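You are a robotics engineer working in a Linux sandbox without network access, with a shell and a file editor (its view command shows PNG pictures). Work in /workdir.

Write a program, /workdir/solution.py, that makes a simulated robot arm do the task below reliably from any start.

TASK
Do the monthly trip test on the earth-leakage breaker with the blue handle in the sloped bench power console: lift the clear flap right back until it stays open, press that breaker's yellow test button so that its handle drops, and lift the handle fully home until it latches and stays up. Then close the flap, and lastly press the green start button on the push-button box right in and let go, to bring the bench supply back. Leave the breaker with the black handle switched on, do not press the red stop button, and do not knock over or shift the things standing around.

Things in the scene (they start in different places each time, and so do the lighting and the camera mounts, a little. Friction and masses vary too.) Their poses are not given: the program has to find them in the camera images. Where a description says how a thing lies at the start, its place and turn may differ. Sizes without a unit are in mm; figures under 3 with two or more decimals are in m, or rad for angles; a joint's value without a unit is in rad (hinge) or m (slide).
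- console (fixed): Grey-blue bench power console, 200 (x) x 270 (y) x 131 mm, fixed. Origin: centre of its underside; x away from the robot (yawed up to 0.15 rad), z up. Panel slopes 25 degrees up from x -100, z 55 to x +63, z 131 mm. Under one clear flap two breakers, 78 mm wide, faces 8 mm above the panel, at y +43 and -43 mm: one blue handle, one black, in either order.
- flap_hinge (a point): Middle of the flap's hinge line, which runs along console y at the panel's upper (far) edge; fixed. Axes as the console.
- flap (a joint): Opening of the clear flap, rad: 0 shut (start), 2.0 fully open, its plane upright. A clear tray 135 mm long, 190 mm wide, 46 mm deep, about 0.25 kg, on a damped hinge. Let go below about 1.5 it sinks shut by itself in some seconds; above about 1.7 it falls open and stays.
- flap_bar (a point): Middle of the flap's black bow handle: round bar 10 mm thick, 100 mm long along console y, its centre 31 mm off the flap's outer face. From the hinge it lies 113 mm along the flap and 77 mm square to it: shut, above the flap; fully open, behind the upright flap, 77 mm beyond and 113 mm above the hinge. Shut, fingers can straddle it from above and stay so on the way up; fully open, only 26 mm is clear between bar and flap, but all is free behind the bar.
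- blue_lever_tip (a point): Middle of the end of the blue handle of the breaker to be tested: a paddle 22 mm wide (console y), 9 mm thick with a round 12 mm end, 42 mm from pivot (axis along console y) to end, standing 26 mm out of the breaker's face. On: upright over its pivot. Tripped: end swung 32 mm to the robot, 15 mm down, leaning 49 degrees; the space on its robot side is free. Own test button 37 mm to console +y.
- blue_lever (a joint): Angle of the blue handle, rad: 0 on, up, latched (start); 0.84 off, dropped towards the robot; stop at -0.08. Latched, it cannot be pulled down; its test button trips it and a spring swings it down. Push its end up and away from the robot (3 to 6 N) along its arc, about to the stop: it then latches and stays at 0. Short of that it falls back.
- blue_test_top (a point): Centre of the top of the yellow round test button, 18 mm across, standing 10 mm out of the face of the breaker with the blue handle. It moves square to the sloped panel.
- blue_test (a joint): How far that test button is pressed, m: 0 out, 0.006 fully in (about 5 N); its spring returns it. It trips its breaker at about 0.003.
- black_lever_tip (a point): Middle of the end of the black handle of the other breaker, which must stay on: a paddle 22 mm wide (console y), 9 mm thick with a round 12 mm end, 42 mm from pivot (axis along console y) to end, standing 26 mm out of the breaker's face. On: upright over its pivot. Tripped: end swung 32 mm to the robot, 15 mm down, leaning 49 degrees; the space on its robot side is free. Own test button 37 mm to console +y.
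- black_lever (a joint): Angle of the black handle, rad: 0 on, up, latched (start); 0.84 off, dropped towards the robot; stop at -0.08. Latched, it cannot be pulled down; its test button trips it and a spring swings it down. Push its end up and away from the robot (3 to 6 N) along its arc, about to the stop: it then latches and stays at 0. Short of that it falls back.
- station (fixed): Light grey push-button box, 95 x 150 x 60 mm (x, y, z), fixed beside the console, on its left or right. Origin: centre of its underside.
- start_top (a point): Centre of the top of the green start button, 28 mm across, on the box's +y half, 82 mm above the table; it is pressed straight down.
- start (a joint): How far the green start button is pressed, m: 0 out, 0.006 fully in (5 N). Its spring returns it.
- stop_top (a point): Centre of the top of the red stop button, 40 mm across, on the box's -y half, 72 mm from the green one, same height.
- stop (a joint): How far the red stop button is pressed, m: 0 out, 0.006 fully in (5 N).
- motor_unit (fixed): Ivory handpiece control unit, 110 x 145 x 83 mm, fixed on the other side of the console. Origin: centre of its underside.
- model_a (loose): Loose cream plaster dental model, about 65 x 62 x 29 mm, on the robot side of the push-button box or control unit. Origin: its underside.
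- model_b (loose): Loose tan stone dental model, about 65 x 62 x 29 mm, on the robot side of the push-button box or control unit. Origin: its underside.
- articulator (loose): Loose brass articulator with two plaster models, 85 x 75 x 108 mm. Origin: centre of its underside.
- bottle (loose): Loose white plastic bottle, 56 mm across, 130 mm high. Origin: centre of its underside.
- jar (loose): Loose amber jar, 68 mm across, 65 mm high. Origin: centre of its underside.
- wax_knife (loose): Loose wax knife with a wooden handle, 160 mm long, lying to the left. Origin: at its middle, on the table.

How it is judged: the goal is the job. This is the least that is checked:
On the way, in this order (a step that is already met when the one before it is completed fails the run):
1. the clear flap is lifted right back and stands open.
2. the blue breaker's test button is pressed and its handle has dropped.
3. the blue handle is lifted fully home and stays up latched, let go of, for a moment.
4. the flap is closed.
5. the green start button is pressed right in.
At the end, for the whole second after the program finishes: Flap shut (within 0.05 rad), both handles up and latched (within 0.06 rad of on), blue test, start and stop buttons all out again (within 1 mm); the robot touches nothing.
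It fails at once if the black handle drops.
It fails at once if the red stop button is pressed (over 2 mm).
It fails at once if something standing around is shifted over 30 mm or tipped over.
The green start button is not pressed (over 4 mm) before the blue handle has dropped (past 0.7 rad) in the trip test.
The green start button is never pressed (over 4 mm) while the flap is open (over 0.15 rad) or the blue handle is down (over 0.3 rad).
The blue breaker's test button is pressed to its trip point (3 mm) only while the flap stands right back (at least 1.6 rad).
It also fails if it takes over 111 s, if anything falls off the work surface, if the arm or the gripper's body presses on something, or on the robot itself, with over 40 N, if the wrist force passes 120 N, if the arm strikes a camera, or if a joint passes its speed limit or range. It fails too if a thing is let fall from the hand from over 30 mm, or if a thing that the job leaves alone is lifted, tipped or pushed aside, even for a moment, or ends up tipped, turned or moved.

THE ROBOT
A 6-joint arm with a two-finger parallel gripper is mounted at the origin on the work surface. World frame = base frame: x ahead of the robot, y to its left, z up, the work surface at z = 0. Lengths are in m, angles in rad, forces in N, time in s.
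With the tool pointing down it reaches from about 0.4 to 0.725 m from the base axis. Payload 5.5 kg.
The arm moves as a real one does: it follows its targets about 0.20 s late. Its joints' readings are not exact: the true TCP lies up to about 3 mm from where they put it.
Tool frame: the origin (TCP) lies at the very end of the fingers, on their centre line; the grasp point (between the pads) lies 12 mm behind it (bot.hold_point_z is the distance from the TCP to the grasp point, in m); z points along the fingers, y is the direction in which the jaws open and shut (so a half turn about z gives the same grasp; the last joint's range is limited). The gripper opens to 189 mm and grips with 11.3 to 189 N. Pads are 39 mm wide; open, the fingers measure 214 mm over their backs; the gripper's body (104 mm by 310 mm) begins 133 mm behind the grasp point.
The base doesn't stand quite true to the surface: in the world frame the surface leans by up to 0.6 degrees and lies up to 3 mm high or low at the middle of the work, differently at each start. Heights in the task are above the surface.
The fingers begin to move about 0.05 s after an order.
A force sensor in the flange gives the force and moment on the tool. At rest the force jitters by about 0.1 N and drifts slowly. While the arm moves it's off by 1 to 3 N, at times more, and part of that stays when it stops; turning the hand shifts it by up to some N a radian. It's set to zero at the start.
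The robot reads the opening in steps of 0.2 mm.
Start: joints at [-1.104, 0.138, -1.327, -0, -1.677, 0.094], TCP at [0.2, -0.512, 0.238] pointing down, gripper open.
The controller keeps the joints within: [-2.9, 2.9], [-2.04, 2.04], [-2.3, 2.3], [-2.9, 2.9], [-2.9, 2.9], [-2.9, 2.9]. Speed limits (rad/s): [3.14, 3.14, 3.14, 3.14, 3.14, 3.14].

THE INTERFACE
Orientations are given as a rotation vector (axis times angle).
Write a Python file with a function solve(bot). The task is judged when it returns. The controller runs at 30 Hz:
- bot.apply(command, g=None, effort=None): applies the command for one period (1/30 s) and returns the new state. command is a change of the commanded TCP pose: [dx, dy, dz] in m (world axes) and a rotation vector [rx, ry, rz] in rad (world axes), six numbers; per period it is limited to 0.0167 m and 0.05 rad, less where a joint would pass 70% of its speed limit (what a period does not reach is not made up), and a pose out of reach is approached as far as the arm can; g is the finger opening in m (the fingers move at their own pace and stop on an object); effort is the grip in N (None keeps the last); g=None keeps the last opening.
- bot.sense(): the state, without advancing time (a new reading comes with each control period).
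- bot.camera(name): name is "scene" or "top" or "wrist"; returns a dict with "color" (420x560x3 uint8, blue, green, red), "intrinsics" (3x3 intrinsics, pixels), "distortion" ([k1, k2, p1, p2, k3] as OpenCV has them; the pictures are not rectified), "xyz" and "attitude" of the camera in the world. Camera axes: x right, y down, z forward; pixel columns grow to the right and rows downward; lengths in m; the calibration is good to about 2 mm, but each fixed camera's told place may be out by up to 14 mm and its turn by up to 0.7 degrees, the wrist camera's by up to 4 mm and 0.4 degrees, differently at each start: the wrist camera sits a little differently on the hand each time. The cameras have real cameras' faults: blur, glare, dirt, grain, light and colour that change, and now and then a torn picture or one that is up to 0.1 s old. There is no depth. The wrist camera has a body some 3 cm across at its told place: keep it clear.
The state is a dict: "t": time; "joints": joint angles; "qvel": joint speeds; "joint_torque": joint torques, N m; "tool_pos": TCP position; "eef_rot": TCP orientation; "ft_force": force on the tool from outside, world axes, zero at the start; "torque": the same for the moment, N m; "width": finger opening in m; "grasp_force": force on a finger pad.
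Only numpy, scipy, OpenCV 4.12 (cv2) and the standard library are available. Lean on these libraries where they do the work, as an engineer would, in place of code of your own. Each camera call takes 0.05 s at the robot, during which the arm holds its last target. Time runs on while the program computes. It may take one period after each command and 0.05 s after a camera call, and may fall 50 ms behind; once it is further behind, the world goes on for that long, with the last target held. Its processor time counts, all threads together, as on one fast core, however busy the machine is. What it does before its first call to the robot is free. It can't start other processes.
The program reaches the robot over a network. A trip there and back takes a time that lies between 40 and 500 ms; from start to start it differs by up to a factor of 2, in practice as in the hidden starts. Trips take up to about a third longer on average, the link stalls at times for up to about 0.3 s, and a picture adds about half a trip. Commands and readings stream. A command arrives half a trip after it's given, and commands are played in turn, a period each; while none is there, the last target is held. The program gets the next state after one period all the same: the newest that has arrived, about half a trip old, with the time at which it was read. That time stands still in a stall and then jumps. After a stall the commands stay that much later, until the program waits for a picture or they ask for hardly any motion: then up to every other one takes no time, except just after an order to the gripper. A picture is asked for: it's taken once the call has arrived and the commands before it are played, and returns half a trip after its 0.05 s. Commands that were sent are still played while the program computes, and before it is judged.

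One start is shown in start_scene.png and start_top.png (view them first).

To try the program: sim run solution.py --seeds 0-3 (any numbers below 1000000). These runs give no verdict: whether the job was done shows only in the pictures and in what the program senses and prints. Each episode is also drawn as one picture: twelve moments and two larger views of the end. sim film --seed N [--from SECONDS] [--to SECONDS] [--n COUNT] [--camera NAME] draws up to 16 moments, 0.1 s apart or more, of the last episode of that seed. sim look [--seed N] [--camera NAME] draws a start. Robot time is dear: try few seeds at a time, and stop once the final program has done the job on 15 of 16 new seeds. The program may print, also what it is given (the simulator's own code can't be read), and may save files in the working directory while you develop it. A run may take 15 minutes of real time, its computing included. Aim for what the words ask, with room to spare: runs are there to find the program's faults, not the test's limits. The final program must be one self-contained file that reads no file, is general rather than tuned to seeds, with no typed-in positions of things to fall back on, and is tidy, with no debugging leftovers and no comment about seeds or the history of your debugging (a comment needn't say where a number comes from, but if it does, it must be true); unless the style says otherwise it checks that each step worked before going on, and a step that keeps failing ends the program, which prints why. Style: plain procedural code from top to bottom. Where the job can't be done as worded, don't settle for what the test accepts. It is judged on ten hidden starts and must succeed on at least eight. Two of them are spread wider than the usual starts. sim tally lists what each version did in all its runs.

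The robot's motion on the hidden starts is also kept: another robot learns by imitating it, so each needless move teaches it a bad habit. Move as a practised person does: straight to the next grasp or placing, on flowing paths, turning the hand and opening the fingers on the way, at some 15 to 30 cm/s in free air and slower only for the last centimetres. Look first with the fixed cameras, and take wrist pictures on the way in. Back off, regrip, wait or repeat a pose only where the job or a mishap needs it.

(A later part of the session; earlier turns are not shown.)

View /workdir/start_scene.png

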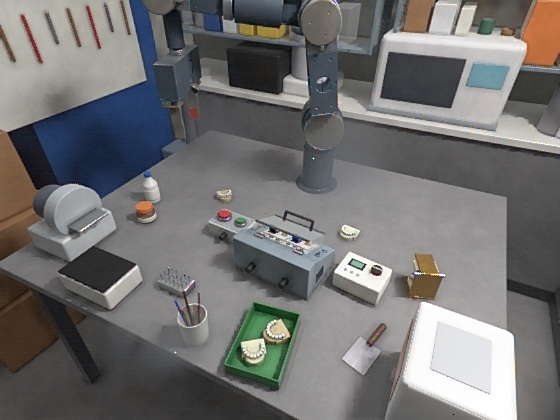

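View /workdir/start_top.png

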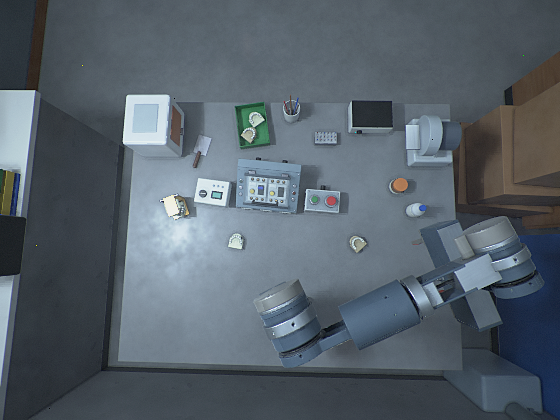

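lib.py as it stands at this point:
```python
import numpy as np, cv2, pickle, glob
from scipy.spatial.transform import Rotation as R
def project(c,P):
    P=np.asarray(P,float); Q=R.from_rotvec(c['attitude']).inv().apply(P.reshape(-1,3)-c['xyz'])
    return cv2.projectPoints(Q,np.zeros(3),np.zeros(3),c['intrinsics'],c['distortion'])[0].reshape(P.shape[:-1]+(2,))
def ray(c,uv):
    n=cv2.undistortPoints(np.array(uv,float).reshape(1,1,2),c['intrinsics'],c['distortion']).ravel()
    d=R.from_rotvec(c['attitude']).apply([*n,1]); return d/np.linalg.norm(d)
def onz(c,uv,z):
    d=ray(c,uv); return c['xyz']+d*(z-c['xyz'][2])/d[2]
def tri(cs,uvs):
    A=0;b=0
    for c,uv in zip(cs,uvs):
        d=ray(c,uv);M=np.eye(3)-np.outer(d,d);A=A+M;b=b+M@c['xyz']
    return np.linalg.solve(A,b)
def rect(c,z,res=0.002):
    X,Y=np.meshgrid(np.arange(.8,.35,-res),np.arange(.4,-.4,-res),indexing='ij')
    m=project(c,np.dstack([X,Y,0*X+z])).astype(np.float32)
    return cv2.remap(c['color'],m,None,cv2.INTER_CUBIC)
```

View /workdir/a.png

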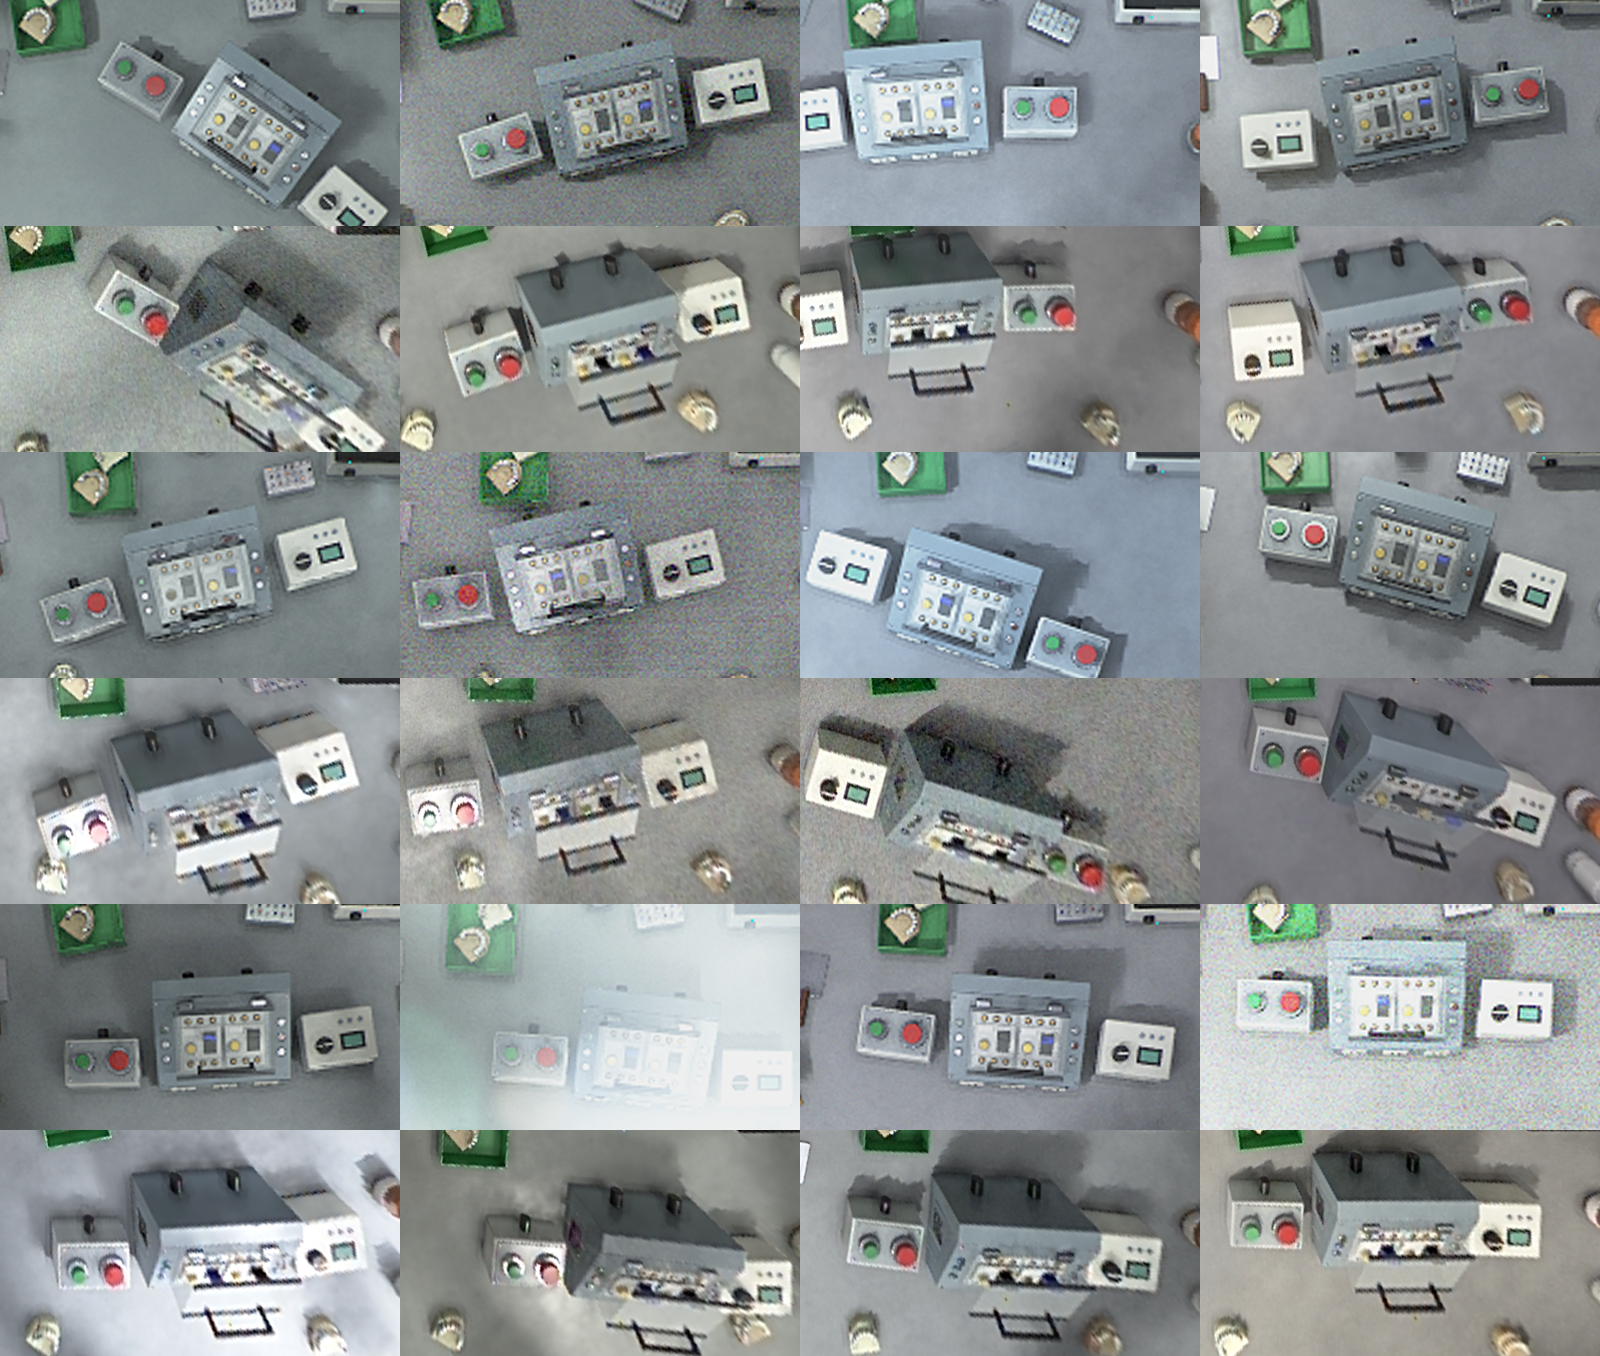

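```bash
cd /workdir; cat > probe1.py <<'E'
import numpy as np, cv2, pickle
from scipy.spatial.transform import Rotation as R
def solve(bot):
    s=bot.sense(); p=s['tool_pos'].copy(); r=R.from_rotvec(s['eef_rot']); log=[]; pics=[]
    C=np.array([.584,.02,0]); Rc=R.from_euler('z',.13)
    def ori(t): return Rc*R.from_euler('y',-t)*R.from_matrix([[0,-1,0],[-1,0,0],[0,0,-1]])
    def go(q,t,T,g=None,cams=('wrist',)):
        nonlocal p,r
        q=C+Rc.apply(q); dr=(ori(t)*r.inv()).as_rotvec(); n=int(T*30); u=np.linspace(0,1,n+1); u=np.diff(u*u*(3-2*u)); d=q-p
        for k in list(u)+[0]*18:
            s=bot.apply(np.r_[d*k,dr*k],g=g); p=p+d*k; r=R.from_rotvec(dr*k)*r; log.append((p,r.as_rotvec(),s))
        print(p-s['tool_pos'],(r*R.from_rotvec(s['eef_rot']).inv()).as_rotvec(),s['joints'],s['ft_force'],s['width'])
        for c in cams: pics.append((c,bot.camera(c),bot.sense()))
    go([-.05,-.15,.26],0,2.6,.06)
    go([-.05,0,.26],0,1.2,.06)
    go([-.072,0,.19],0,.8,.05,('wrist','scene'))
    go([-.05,0,.21],.43,1.,0,('wrist','scene'))
    go([.14,0,.27],0,1.5,.02,('wrist','scene'))
    go([.1,.1,.3],-.3,1.,.02)
    go([.22,0,.27],0,1.2,.02)
    pickle.dump((log,pics),open('d/p1.pkl','wb'))
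E
sim run probe1.py --seeds 3; python3 -c "
from lib import *
log,pics=pickle.load(open('d/p1.pkl','rb'))
I=[p[1]['color'] for p in pics][:9]
cv2.imwrite('a.png',np.vstack([np.hstack(I[i*3:i*3+3]) for i in range(3)]))
"
```

View /workdir/a.png

```text
seed 3: stopped at 13.97 s: the arm or the gripper's body pressed on something with over 40 N (13.97 s)
  peaks (forces smoothed over 0.04 s; joint_speed as a share of its limit): {'wrist_N': 57.39, 'joint_speed': 0.47}
  printed:
    [ 0.00037113  0.00013456 -0.00025975] [-8.70042068e-05  1.55099122e-04 -1.39014224e-04] [-1.49628783e-01  2.00761780e-01 -1.21215877e+00  1.10534844e-04
     -1.72853172e+00  1.29104590e+00] [ 0.1499484  -0.53907451 -1.0877522 ] 0.060074999999999996
    [-5.02787338e-05  7.37367762e-04 -4.10498336e-04] [ 8.97354029e-04 -5.86965731e-05  2.34807418e-04] [ 1.20953254e-01  1.02798158e-01 -1.32111972e+00 -8.93336799e-04
     -1.71784137e+00  1.56185357e+00] [ 0.35284005 -0.35990488 -1.14790122] 0.060074999999999996
    [-1.66095648e-04  3.00040861e-05 -8.66382183e-04] [ 8.92057588e-04  1.23190457e-04 -6.36111541e-05] [ 1.21927539e-01  2.92857541e-02 -1.53804914e+00 -9.00423023e-04
     -1.57424395e+00  1.56265714e+00] [-0.11192081 -0.70063592 -0.4134972 ] 0.04995
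    [ 6.24401049e-05  5.17469983e-04 -4.33059416e-04] [ 2.56853835e-03 -1.77898703e-03 -3.09551914e-05] [ 0.11801969 -0.45784302 -1.99501269  0.00311706 -1.17652489  1.5577073 ] [-0.85883866 -0.90854779 -0.32104677] 0.00045
    [0.00049463 0.00044076 0.00105286] [-0.00460992  0.00020502 -0.00021968] [ 0.12024364  0.7584158  -0.43913638  0.00488726 -1.9432804   1.56260064] [ 0.23913838  0.66891864 -1.03020887] 0.020025
seed 3 drawn, picture: /workdir/pics/film_14_3.png
1 run
Traceback (most recent call last):
  File "<string>", line 3, in <module>
    log,pics=pickle.load(open('d/p1.pkl','rb'))
                         ~~~~^^^^^^^^^^^^^^^^^
FileNotFoundError: [Errno 2] No such file or directory: 'd/p1.pkl'
```

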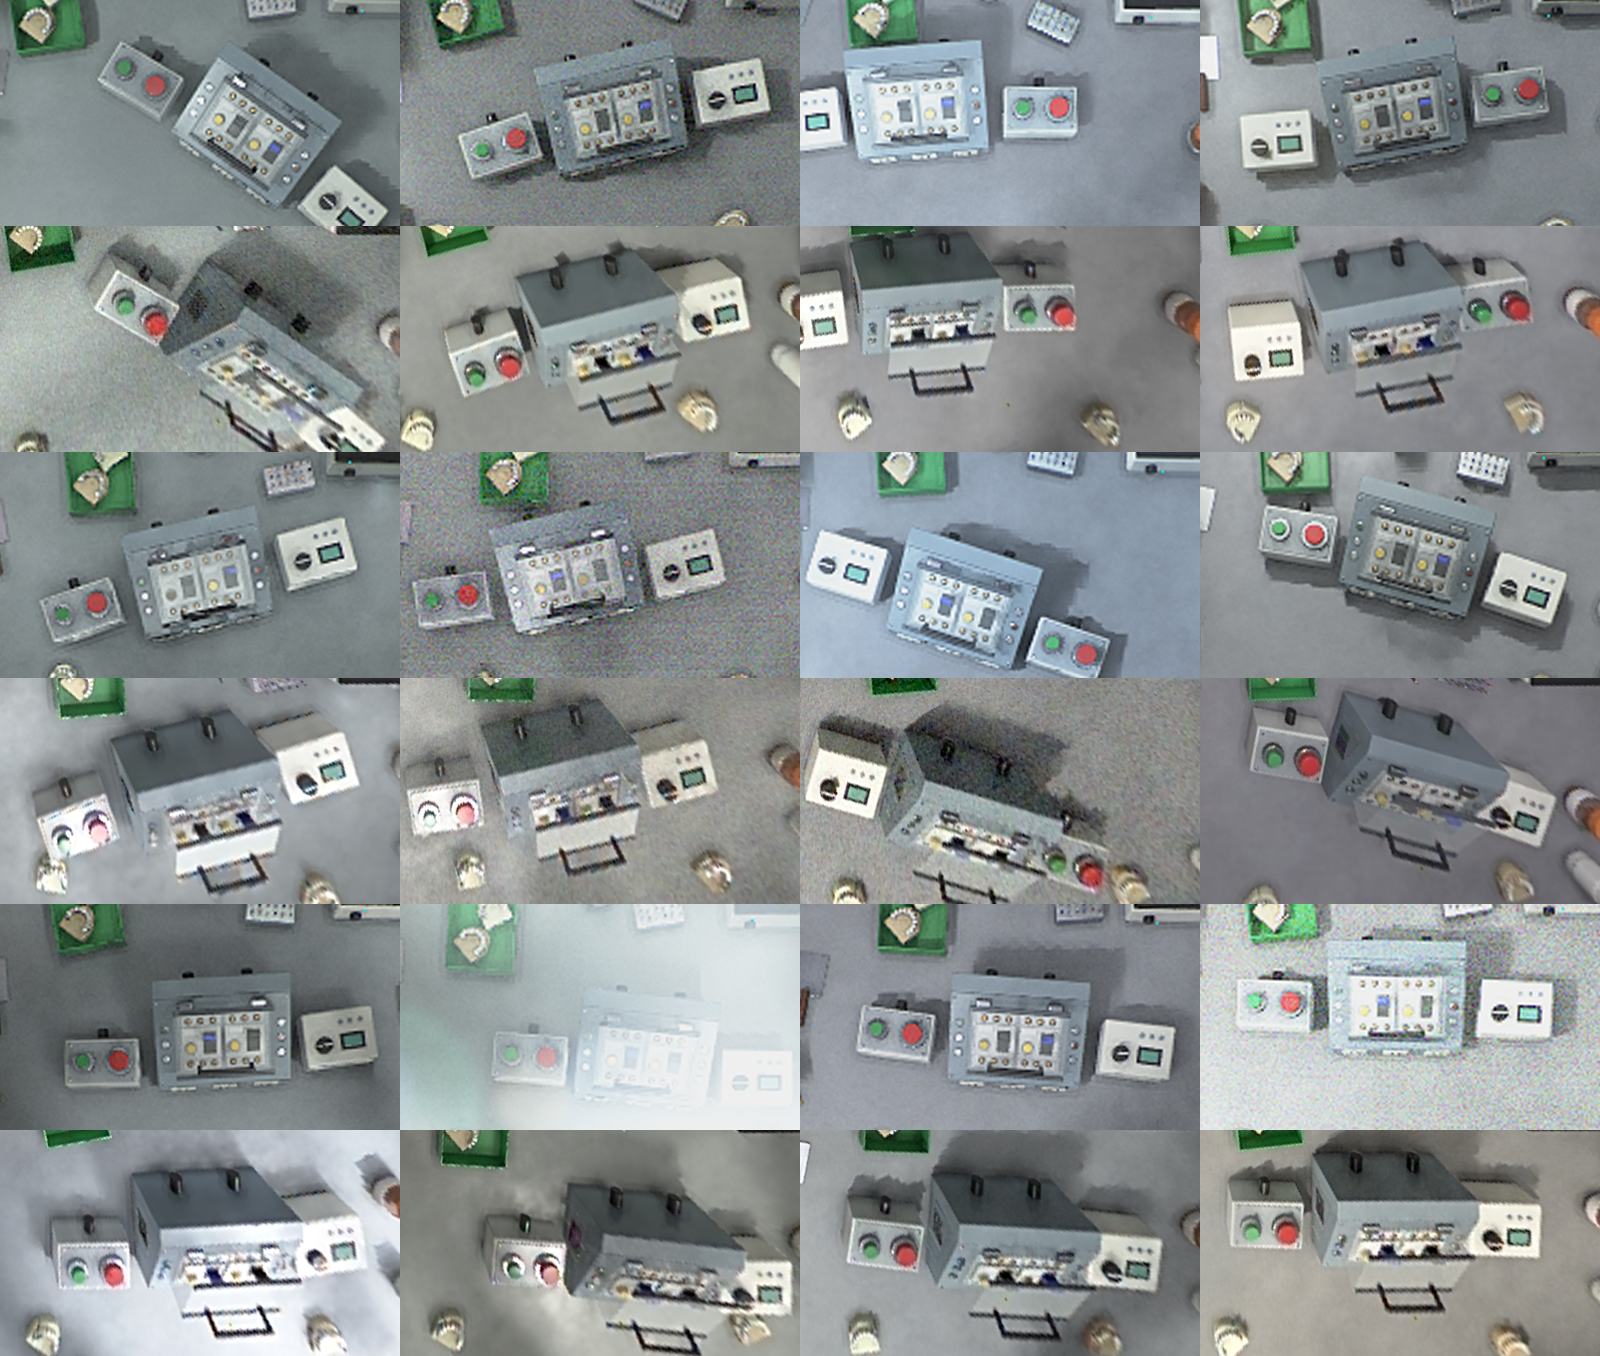

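View /workdir/pics/film_14_3.png

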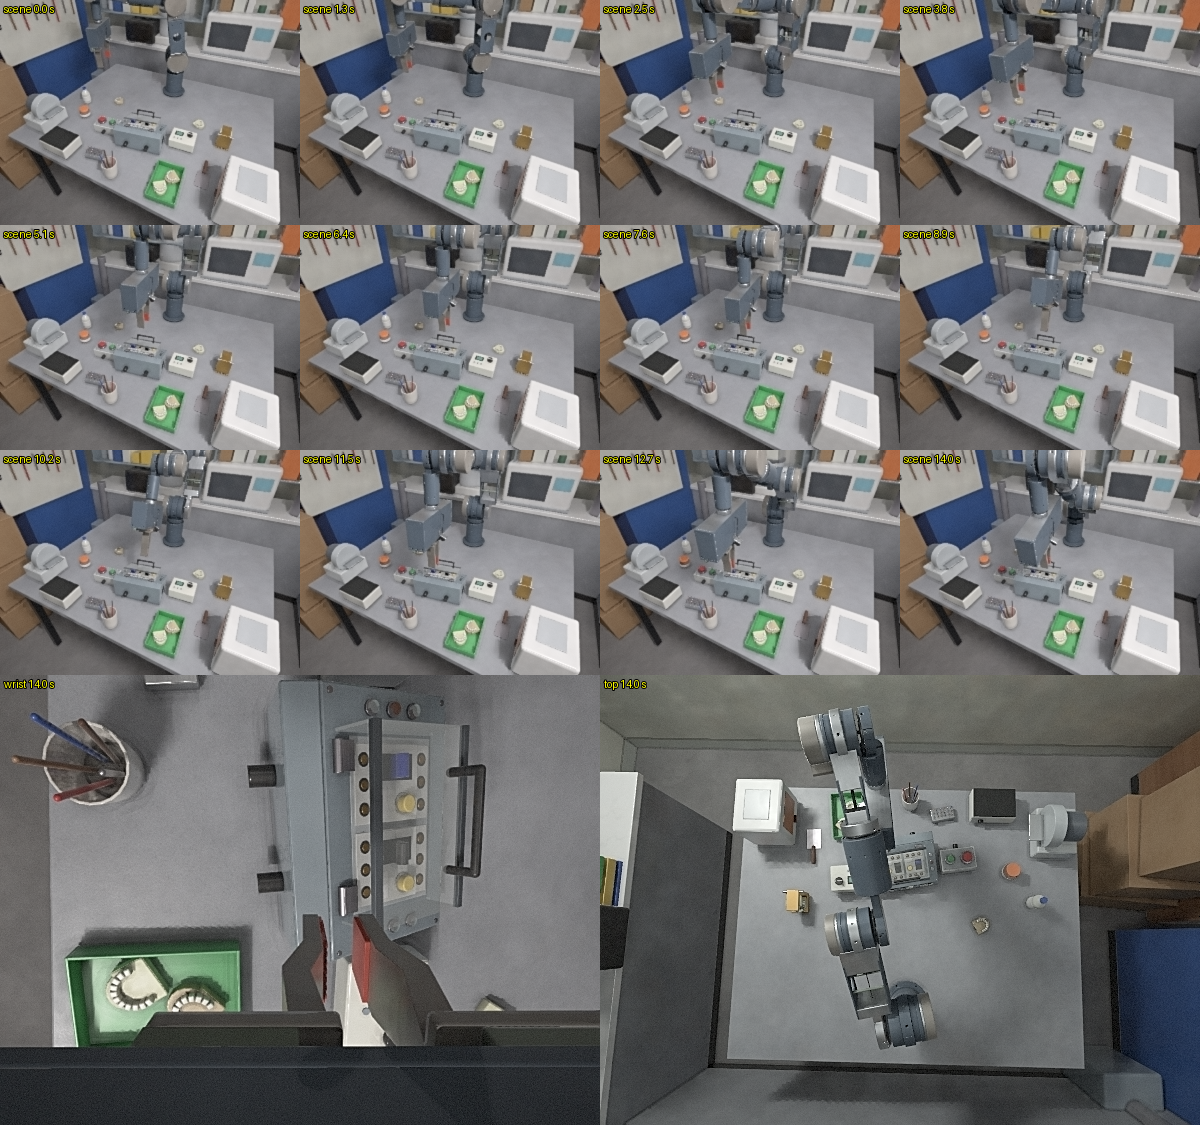

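```bash
cd /workdir; python3 - <<'E'
s=open('probe1.py').read()
s=s.replace("""    go([.1,.1,.3],-.3,1.,.02)
    go([.22,0,.27],0,1.2,.02)
    pickle.dump((log,pics),open('d/p1.pkl','wb'))
""","""    go([.14,.09,.24],.2,1.,.02)
""").replace("bot.sense()))\n","bot.sense()))\n        pickle.dump((log,pics),open('d/p1.pkl','wb'))\n").replace("[.14,0,.27],0,","[.1,0,.27],0,")
open('probe1.py','w').write(s)
E
sim run probe1.py --seeds 3; python3 -c "
from lib import *
log,pics=pickle.load(open('d/p1.pkl','rb'))
I=[p[1]['color'] for p in pics][:9]
cv2.imwrite('a.png',np.vstack([np.hstack(I[i*3:i*3+3]) for i in range(3)]))
"
```

View /workdir/a.png

```text
seed 3: ran (16.27 s)
  peaks (forces smoothed over 0.04 s; joint_speed as a share of its limit): {'wrist_N': 2.49, 'joint_speed': 0.38}
  printed:
    [ 0.00037113  0.00013456 -0.00025975] [-8.70042068e-05  1.55099122e-04 -1.39014224e-04] [-1.49628783e-01  2.00761780e-01 -1.21215877e+00  1.10534844e-04
     -1.72853172e+00  1.29104590e+00] [ 0.1499484  -0.53907451 -1.0877522 ] 0.060074999999999996
    [-5.02787338e-05  7.37367762e-04 -4.10498336e-04] [ 8.97354029e-04 -5.86965731e-05  2.34807418e-04] [ 1.20953254e-01  1.02798158e-01 -1.32111972e+00 -8.93336799e-04
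     -1.71784137e+00  1.56185357e+00] [ 0.35284005 -0.35990488 -1.14790122] 0.060074999999999996
    [-1.66095648e-04  3.00040861e-05 -8.66382183e-04] [ 8.92057588e-04  1.23190457e-04 -6.36111541e-05] [ 1.21927539e-01  2.92857541e-02 -1.53804914e+00 -9.00423023e-04
     -1.57424395e+00  1.56265714e+00] [-0.11192081 -0.70063592 -0.4134972 ] 0.04995
    [ 6.24401049e-05  5.17469983e-04 -4.33059416e-04] [ 2.56853835e-03 -1.77898703e-03 -3.09551914e-05] [ 0.11801969 -0.45784302 -1.99501269  0.00311706 -1.17652489  1.5577073 ] [-0.85883866 -0.90854779 -0.32104677] 0.00045
    [0.00066262 0.00024694 0.00071811] [-0.00363906  0.00063157  0.00023313] [ 0.12069365  0.57124634 -0.71661674  0.00368171 -1.85266222  1.56274906] [ 0.38623784 -0.4124439  -0.7149981 ] 0.020025
    [-4.37119015e-05  6.37909696e-04 -6.60338134e-04] [ 0.00100425 -0.00093729  0.00031551] [ 0.26583574  0.36017072 -1.08176967 -0.02774175 -1.5026454   1.70601379] [-0.16520506 -0.50374037 -0.56221103] 0.020025
seed 3 drawn, picture: /workdir/pics/film_15_3.png
1 run
```

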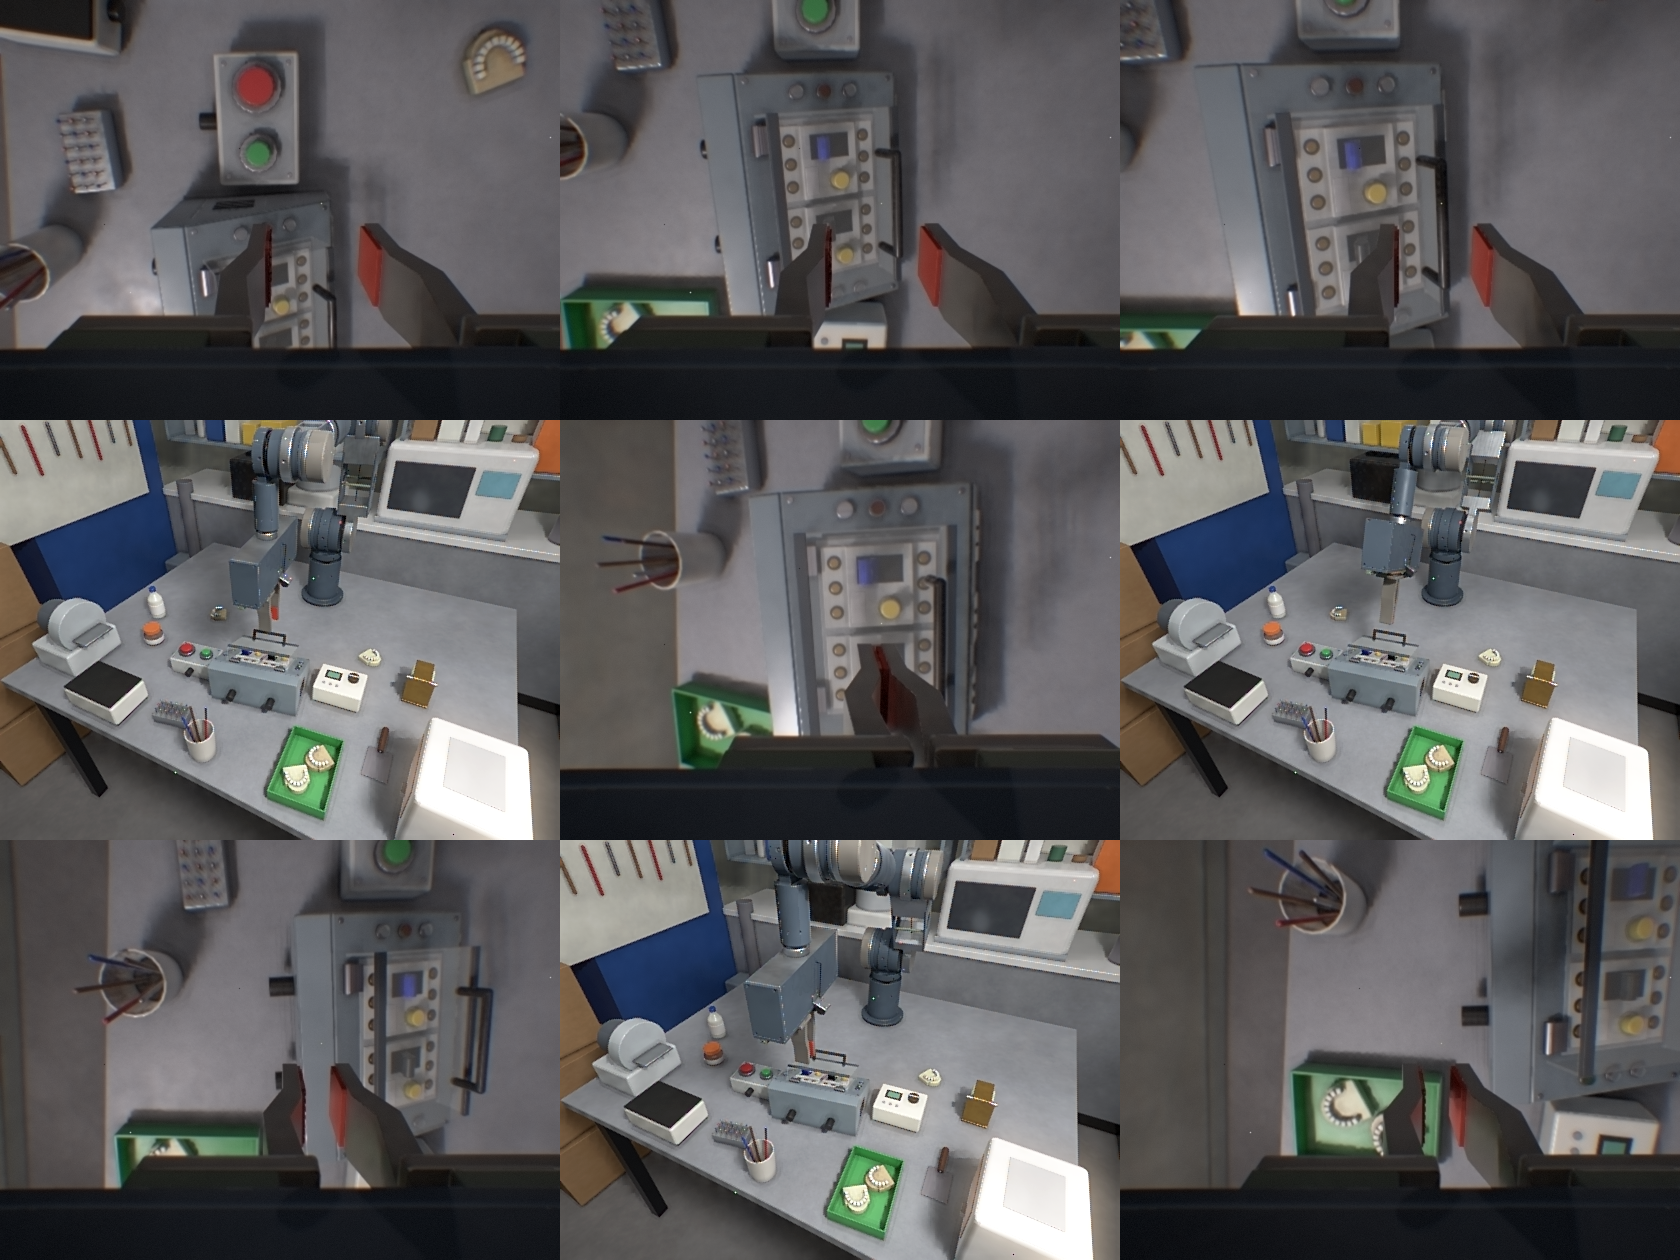

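```bash
cd /workdir; cat > fk.py <<'E'
from lib import *
from scipy.optimize import least_squares
log,pics=pickle.load(open('d/p1.pkl','rb'))
Q=np.array([l[2]['joints'] for l in log]);P=np.array([l[2]['tool_pos'] for l in log])
def fk(x,q):
    h,a,b,c,d,e=x
    R1=R.from_euler('z',q[:,0]);R2=R1*R.from_euler('y',q[:,1]);R3=R2*R.from_euler('y',-q[:,2]);R4=R3*R.from_euler('z',q[:,3]);R5=R4*R.from_euler('y',-q[:,4])
    return R1.apply([0,d,h])+R2.apply([0,0,a])+R3.apply([0,0,b])+R4.apply([0,e,0])+R5.apply([0,0,c])
r=least_squares(lambda x:(fk(x,Q)-P).ravel(),[.2,.4,.4,.4,0,0]);print(r.x,np.abs(r.fun).max())
for i in range(0,130,4): print(round(log[i][2]['t'],3),log[i][0].round(4),log[i][2]['tool_pos'].round(4),log[i][2]['ft_force'].round(1))
W=[p for p in pics if p[0]=='wrist']
cv2.imwrite('a.png',np.vstack([np.hstack([cv2.resize(W[i][1]['color'][50:350,160:440],None,fx=3,fy=3,interpolation=cv2.INTER_CUBIC) for i in ii]) for ii in [(1,2),(3,0)]]))
E
python3 fk.py
```

View /workdir/a.png

```text
[ 0.29329  0.37249  0.49935  0.47654  0.01242 -0.0638 ] 9.705339309995509e-11
0.0 [ 0.2005 -0.5118  0.238 ] [ 0.2003 -0.512   0.238 ] [0. 0. 0.]
0.067 [ 0.2045 -0.5076  0.2383] [ 0.2003 -0.512   0.238 ] [-0.1 -0.1  0.1]
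0.208 [ 0.2133 -0.4981  0.2388] [ 0.2003 -0.512   0.238 ] [-0.1  0.   0.2]
0.342 [ 0.2265 -0.4841  0.2397] [ 0.2013 -0.5117  0.2392] [-0.6 -0.7 -0.7]
0.483 [ 0.2434 -0.4661  0.2407] [ 0.2061 -0.5073  0.2402] [-0.6 -2.3 -0. ]
0.6 [ 0.2634 -0.4448  0.242 ] [ 0.2131 -0.4993  0.2401] [-1.1 -0.5 -0.4]
0.708 [ 0.286  -0.4207  0.2434] [ 0.2216 -0.49    0.2403] [-0.9 -1.3 -1. ]
0.875 [ 0.3106 -0.3945  0.2449] [ 0.2406 -0.4704  0.2414] [ 0.1 -0.7 -0.9]
1.017 [ 0.3366 -0.3668  0.2465] [ 0.2613 -0.4495  0.2427] [-0.9 -0.2 -1. ]
1.142 [ 0.3635 -0.3381  0.2482] [ 0.2824 -0.4285  0.244 ] [-0.  -1.4 -1.3]
1.275 [ 0.3907 -0.3091  0.2499] [ 0.3064 -0.403   0.2455] [-1.  -0.5 -0.9]
1.417 [ 0.4176 -0.2805  0.2515] [ 0.3337 -0.3741  0.2471] [ 0.2 -0.8 -0.4]
1.542 [ 0.4436 -0.2527  0.2531] [ 0.3586 -0.3476  0.2485] [-0.2 -2.8 -1.1]
1.675 [ 0.4682 -0.2265  0.2547] [ 0.3835 -0.3175  0.2485] [ 0.3 -1.   1.4]
1.808 [ 0.4908 -0.2024  0.2561] [ 0.4088 -0.2882  0.2493] [ 0.5 -1.3 -1.4]
1.933 [ 0.5108 -0.1811  0.2573] [ 0.4331 -0.2621  0.2509] [ 0.2 -1.8 -0.6]
2.05 [ 0.5277 -0.1631  0.2584] [ 0.4548 -0.2388  0.2523] [-1.1 -0.4 -0.7]
2.175 [ 0.5408 -0.1491  0.2592] [ 0.4766 -0.2154  0.2538] [-0.4  0.4 -1.5]
2.325 [ 0.5497 -0.1397  0.2597] [ 0.5002 -0.1901  0.2553] [ 1.2  0.  -0.5]
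2.475 [ 0.5537 -0.1354  0.26  ] [ 0.52   -0.1686  0.2566] [ 0.4 -0.6 -0.5]
2.608 [ 0.5539 -0.1352  0.26  ] [ 0.534  -0.1535  0.2576] [ 0.6  0.2 -1.3]
2.725 [ 0.5539 -0.1352  0.26  ] [ 0.5437 -0.1441  0.2588] [ 1.4  0.  -0.5]
2.85 [ 0.5539 -0.1352  0.26  ] [ 0.55   -0.1383  0.2597] [ 1.3  0.  -0.1]
3.008 [ 0.5539 -0.1352  0.26  ] [ 0.5529 -0.1358  0.2601] [ 0.2 -0.8 -1. ]
3.5 [ 0.5538 -0.1349  0.26  ] [ 0.5539 -0.135   0.2604] [-0.1 -1.1 -0.8]
3.633 [ 0.5528 -0.1274  0.26  ] [ 0.5539 -0.1351  0.2604] [ 0.1 -0.8 -1.2]
3.767 [ 0.5508 -0.112   0.26  ] [ 0.5539 -0.1354  0.2604] [-0.4 -1.7 -0.9]
3.883 [ 0.5481 -0.091   0.26  ] [ 0.5543 -0.1337  0.2604] [-0.5 -1.6 -0.5]
4.025 [ 0.545 -0.067  0.26 ] [ 0.5548 -0.1259  0.262 ] [ 0.8 -2.4  0. ]
4.15 [ 0.5417 -0.0424  0.26  ] [ 0.5515 -0.1123  0.2616] [ 0.7 -2.1 -1.2]
4.25 [ 0.5388 -0.0197  0.26  ] [ 0.549  -0.0979  0.2612] [ 0.6 -1.8 -0.6]
4.417 [ 0.5363 -0.0012  0.26  ] [ 0.5455 -0.0696  0.261 ] [ 0.2 -0.  -0.3]
4.567 [0.5348 0.0106 0.26  ] [ 0.5421 -0.0438  0.261 ] [ 0.  -0.1 -0.1]
```

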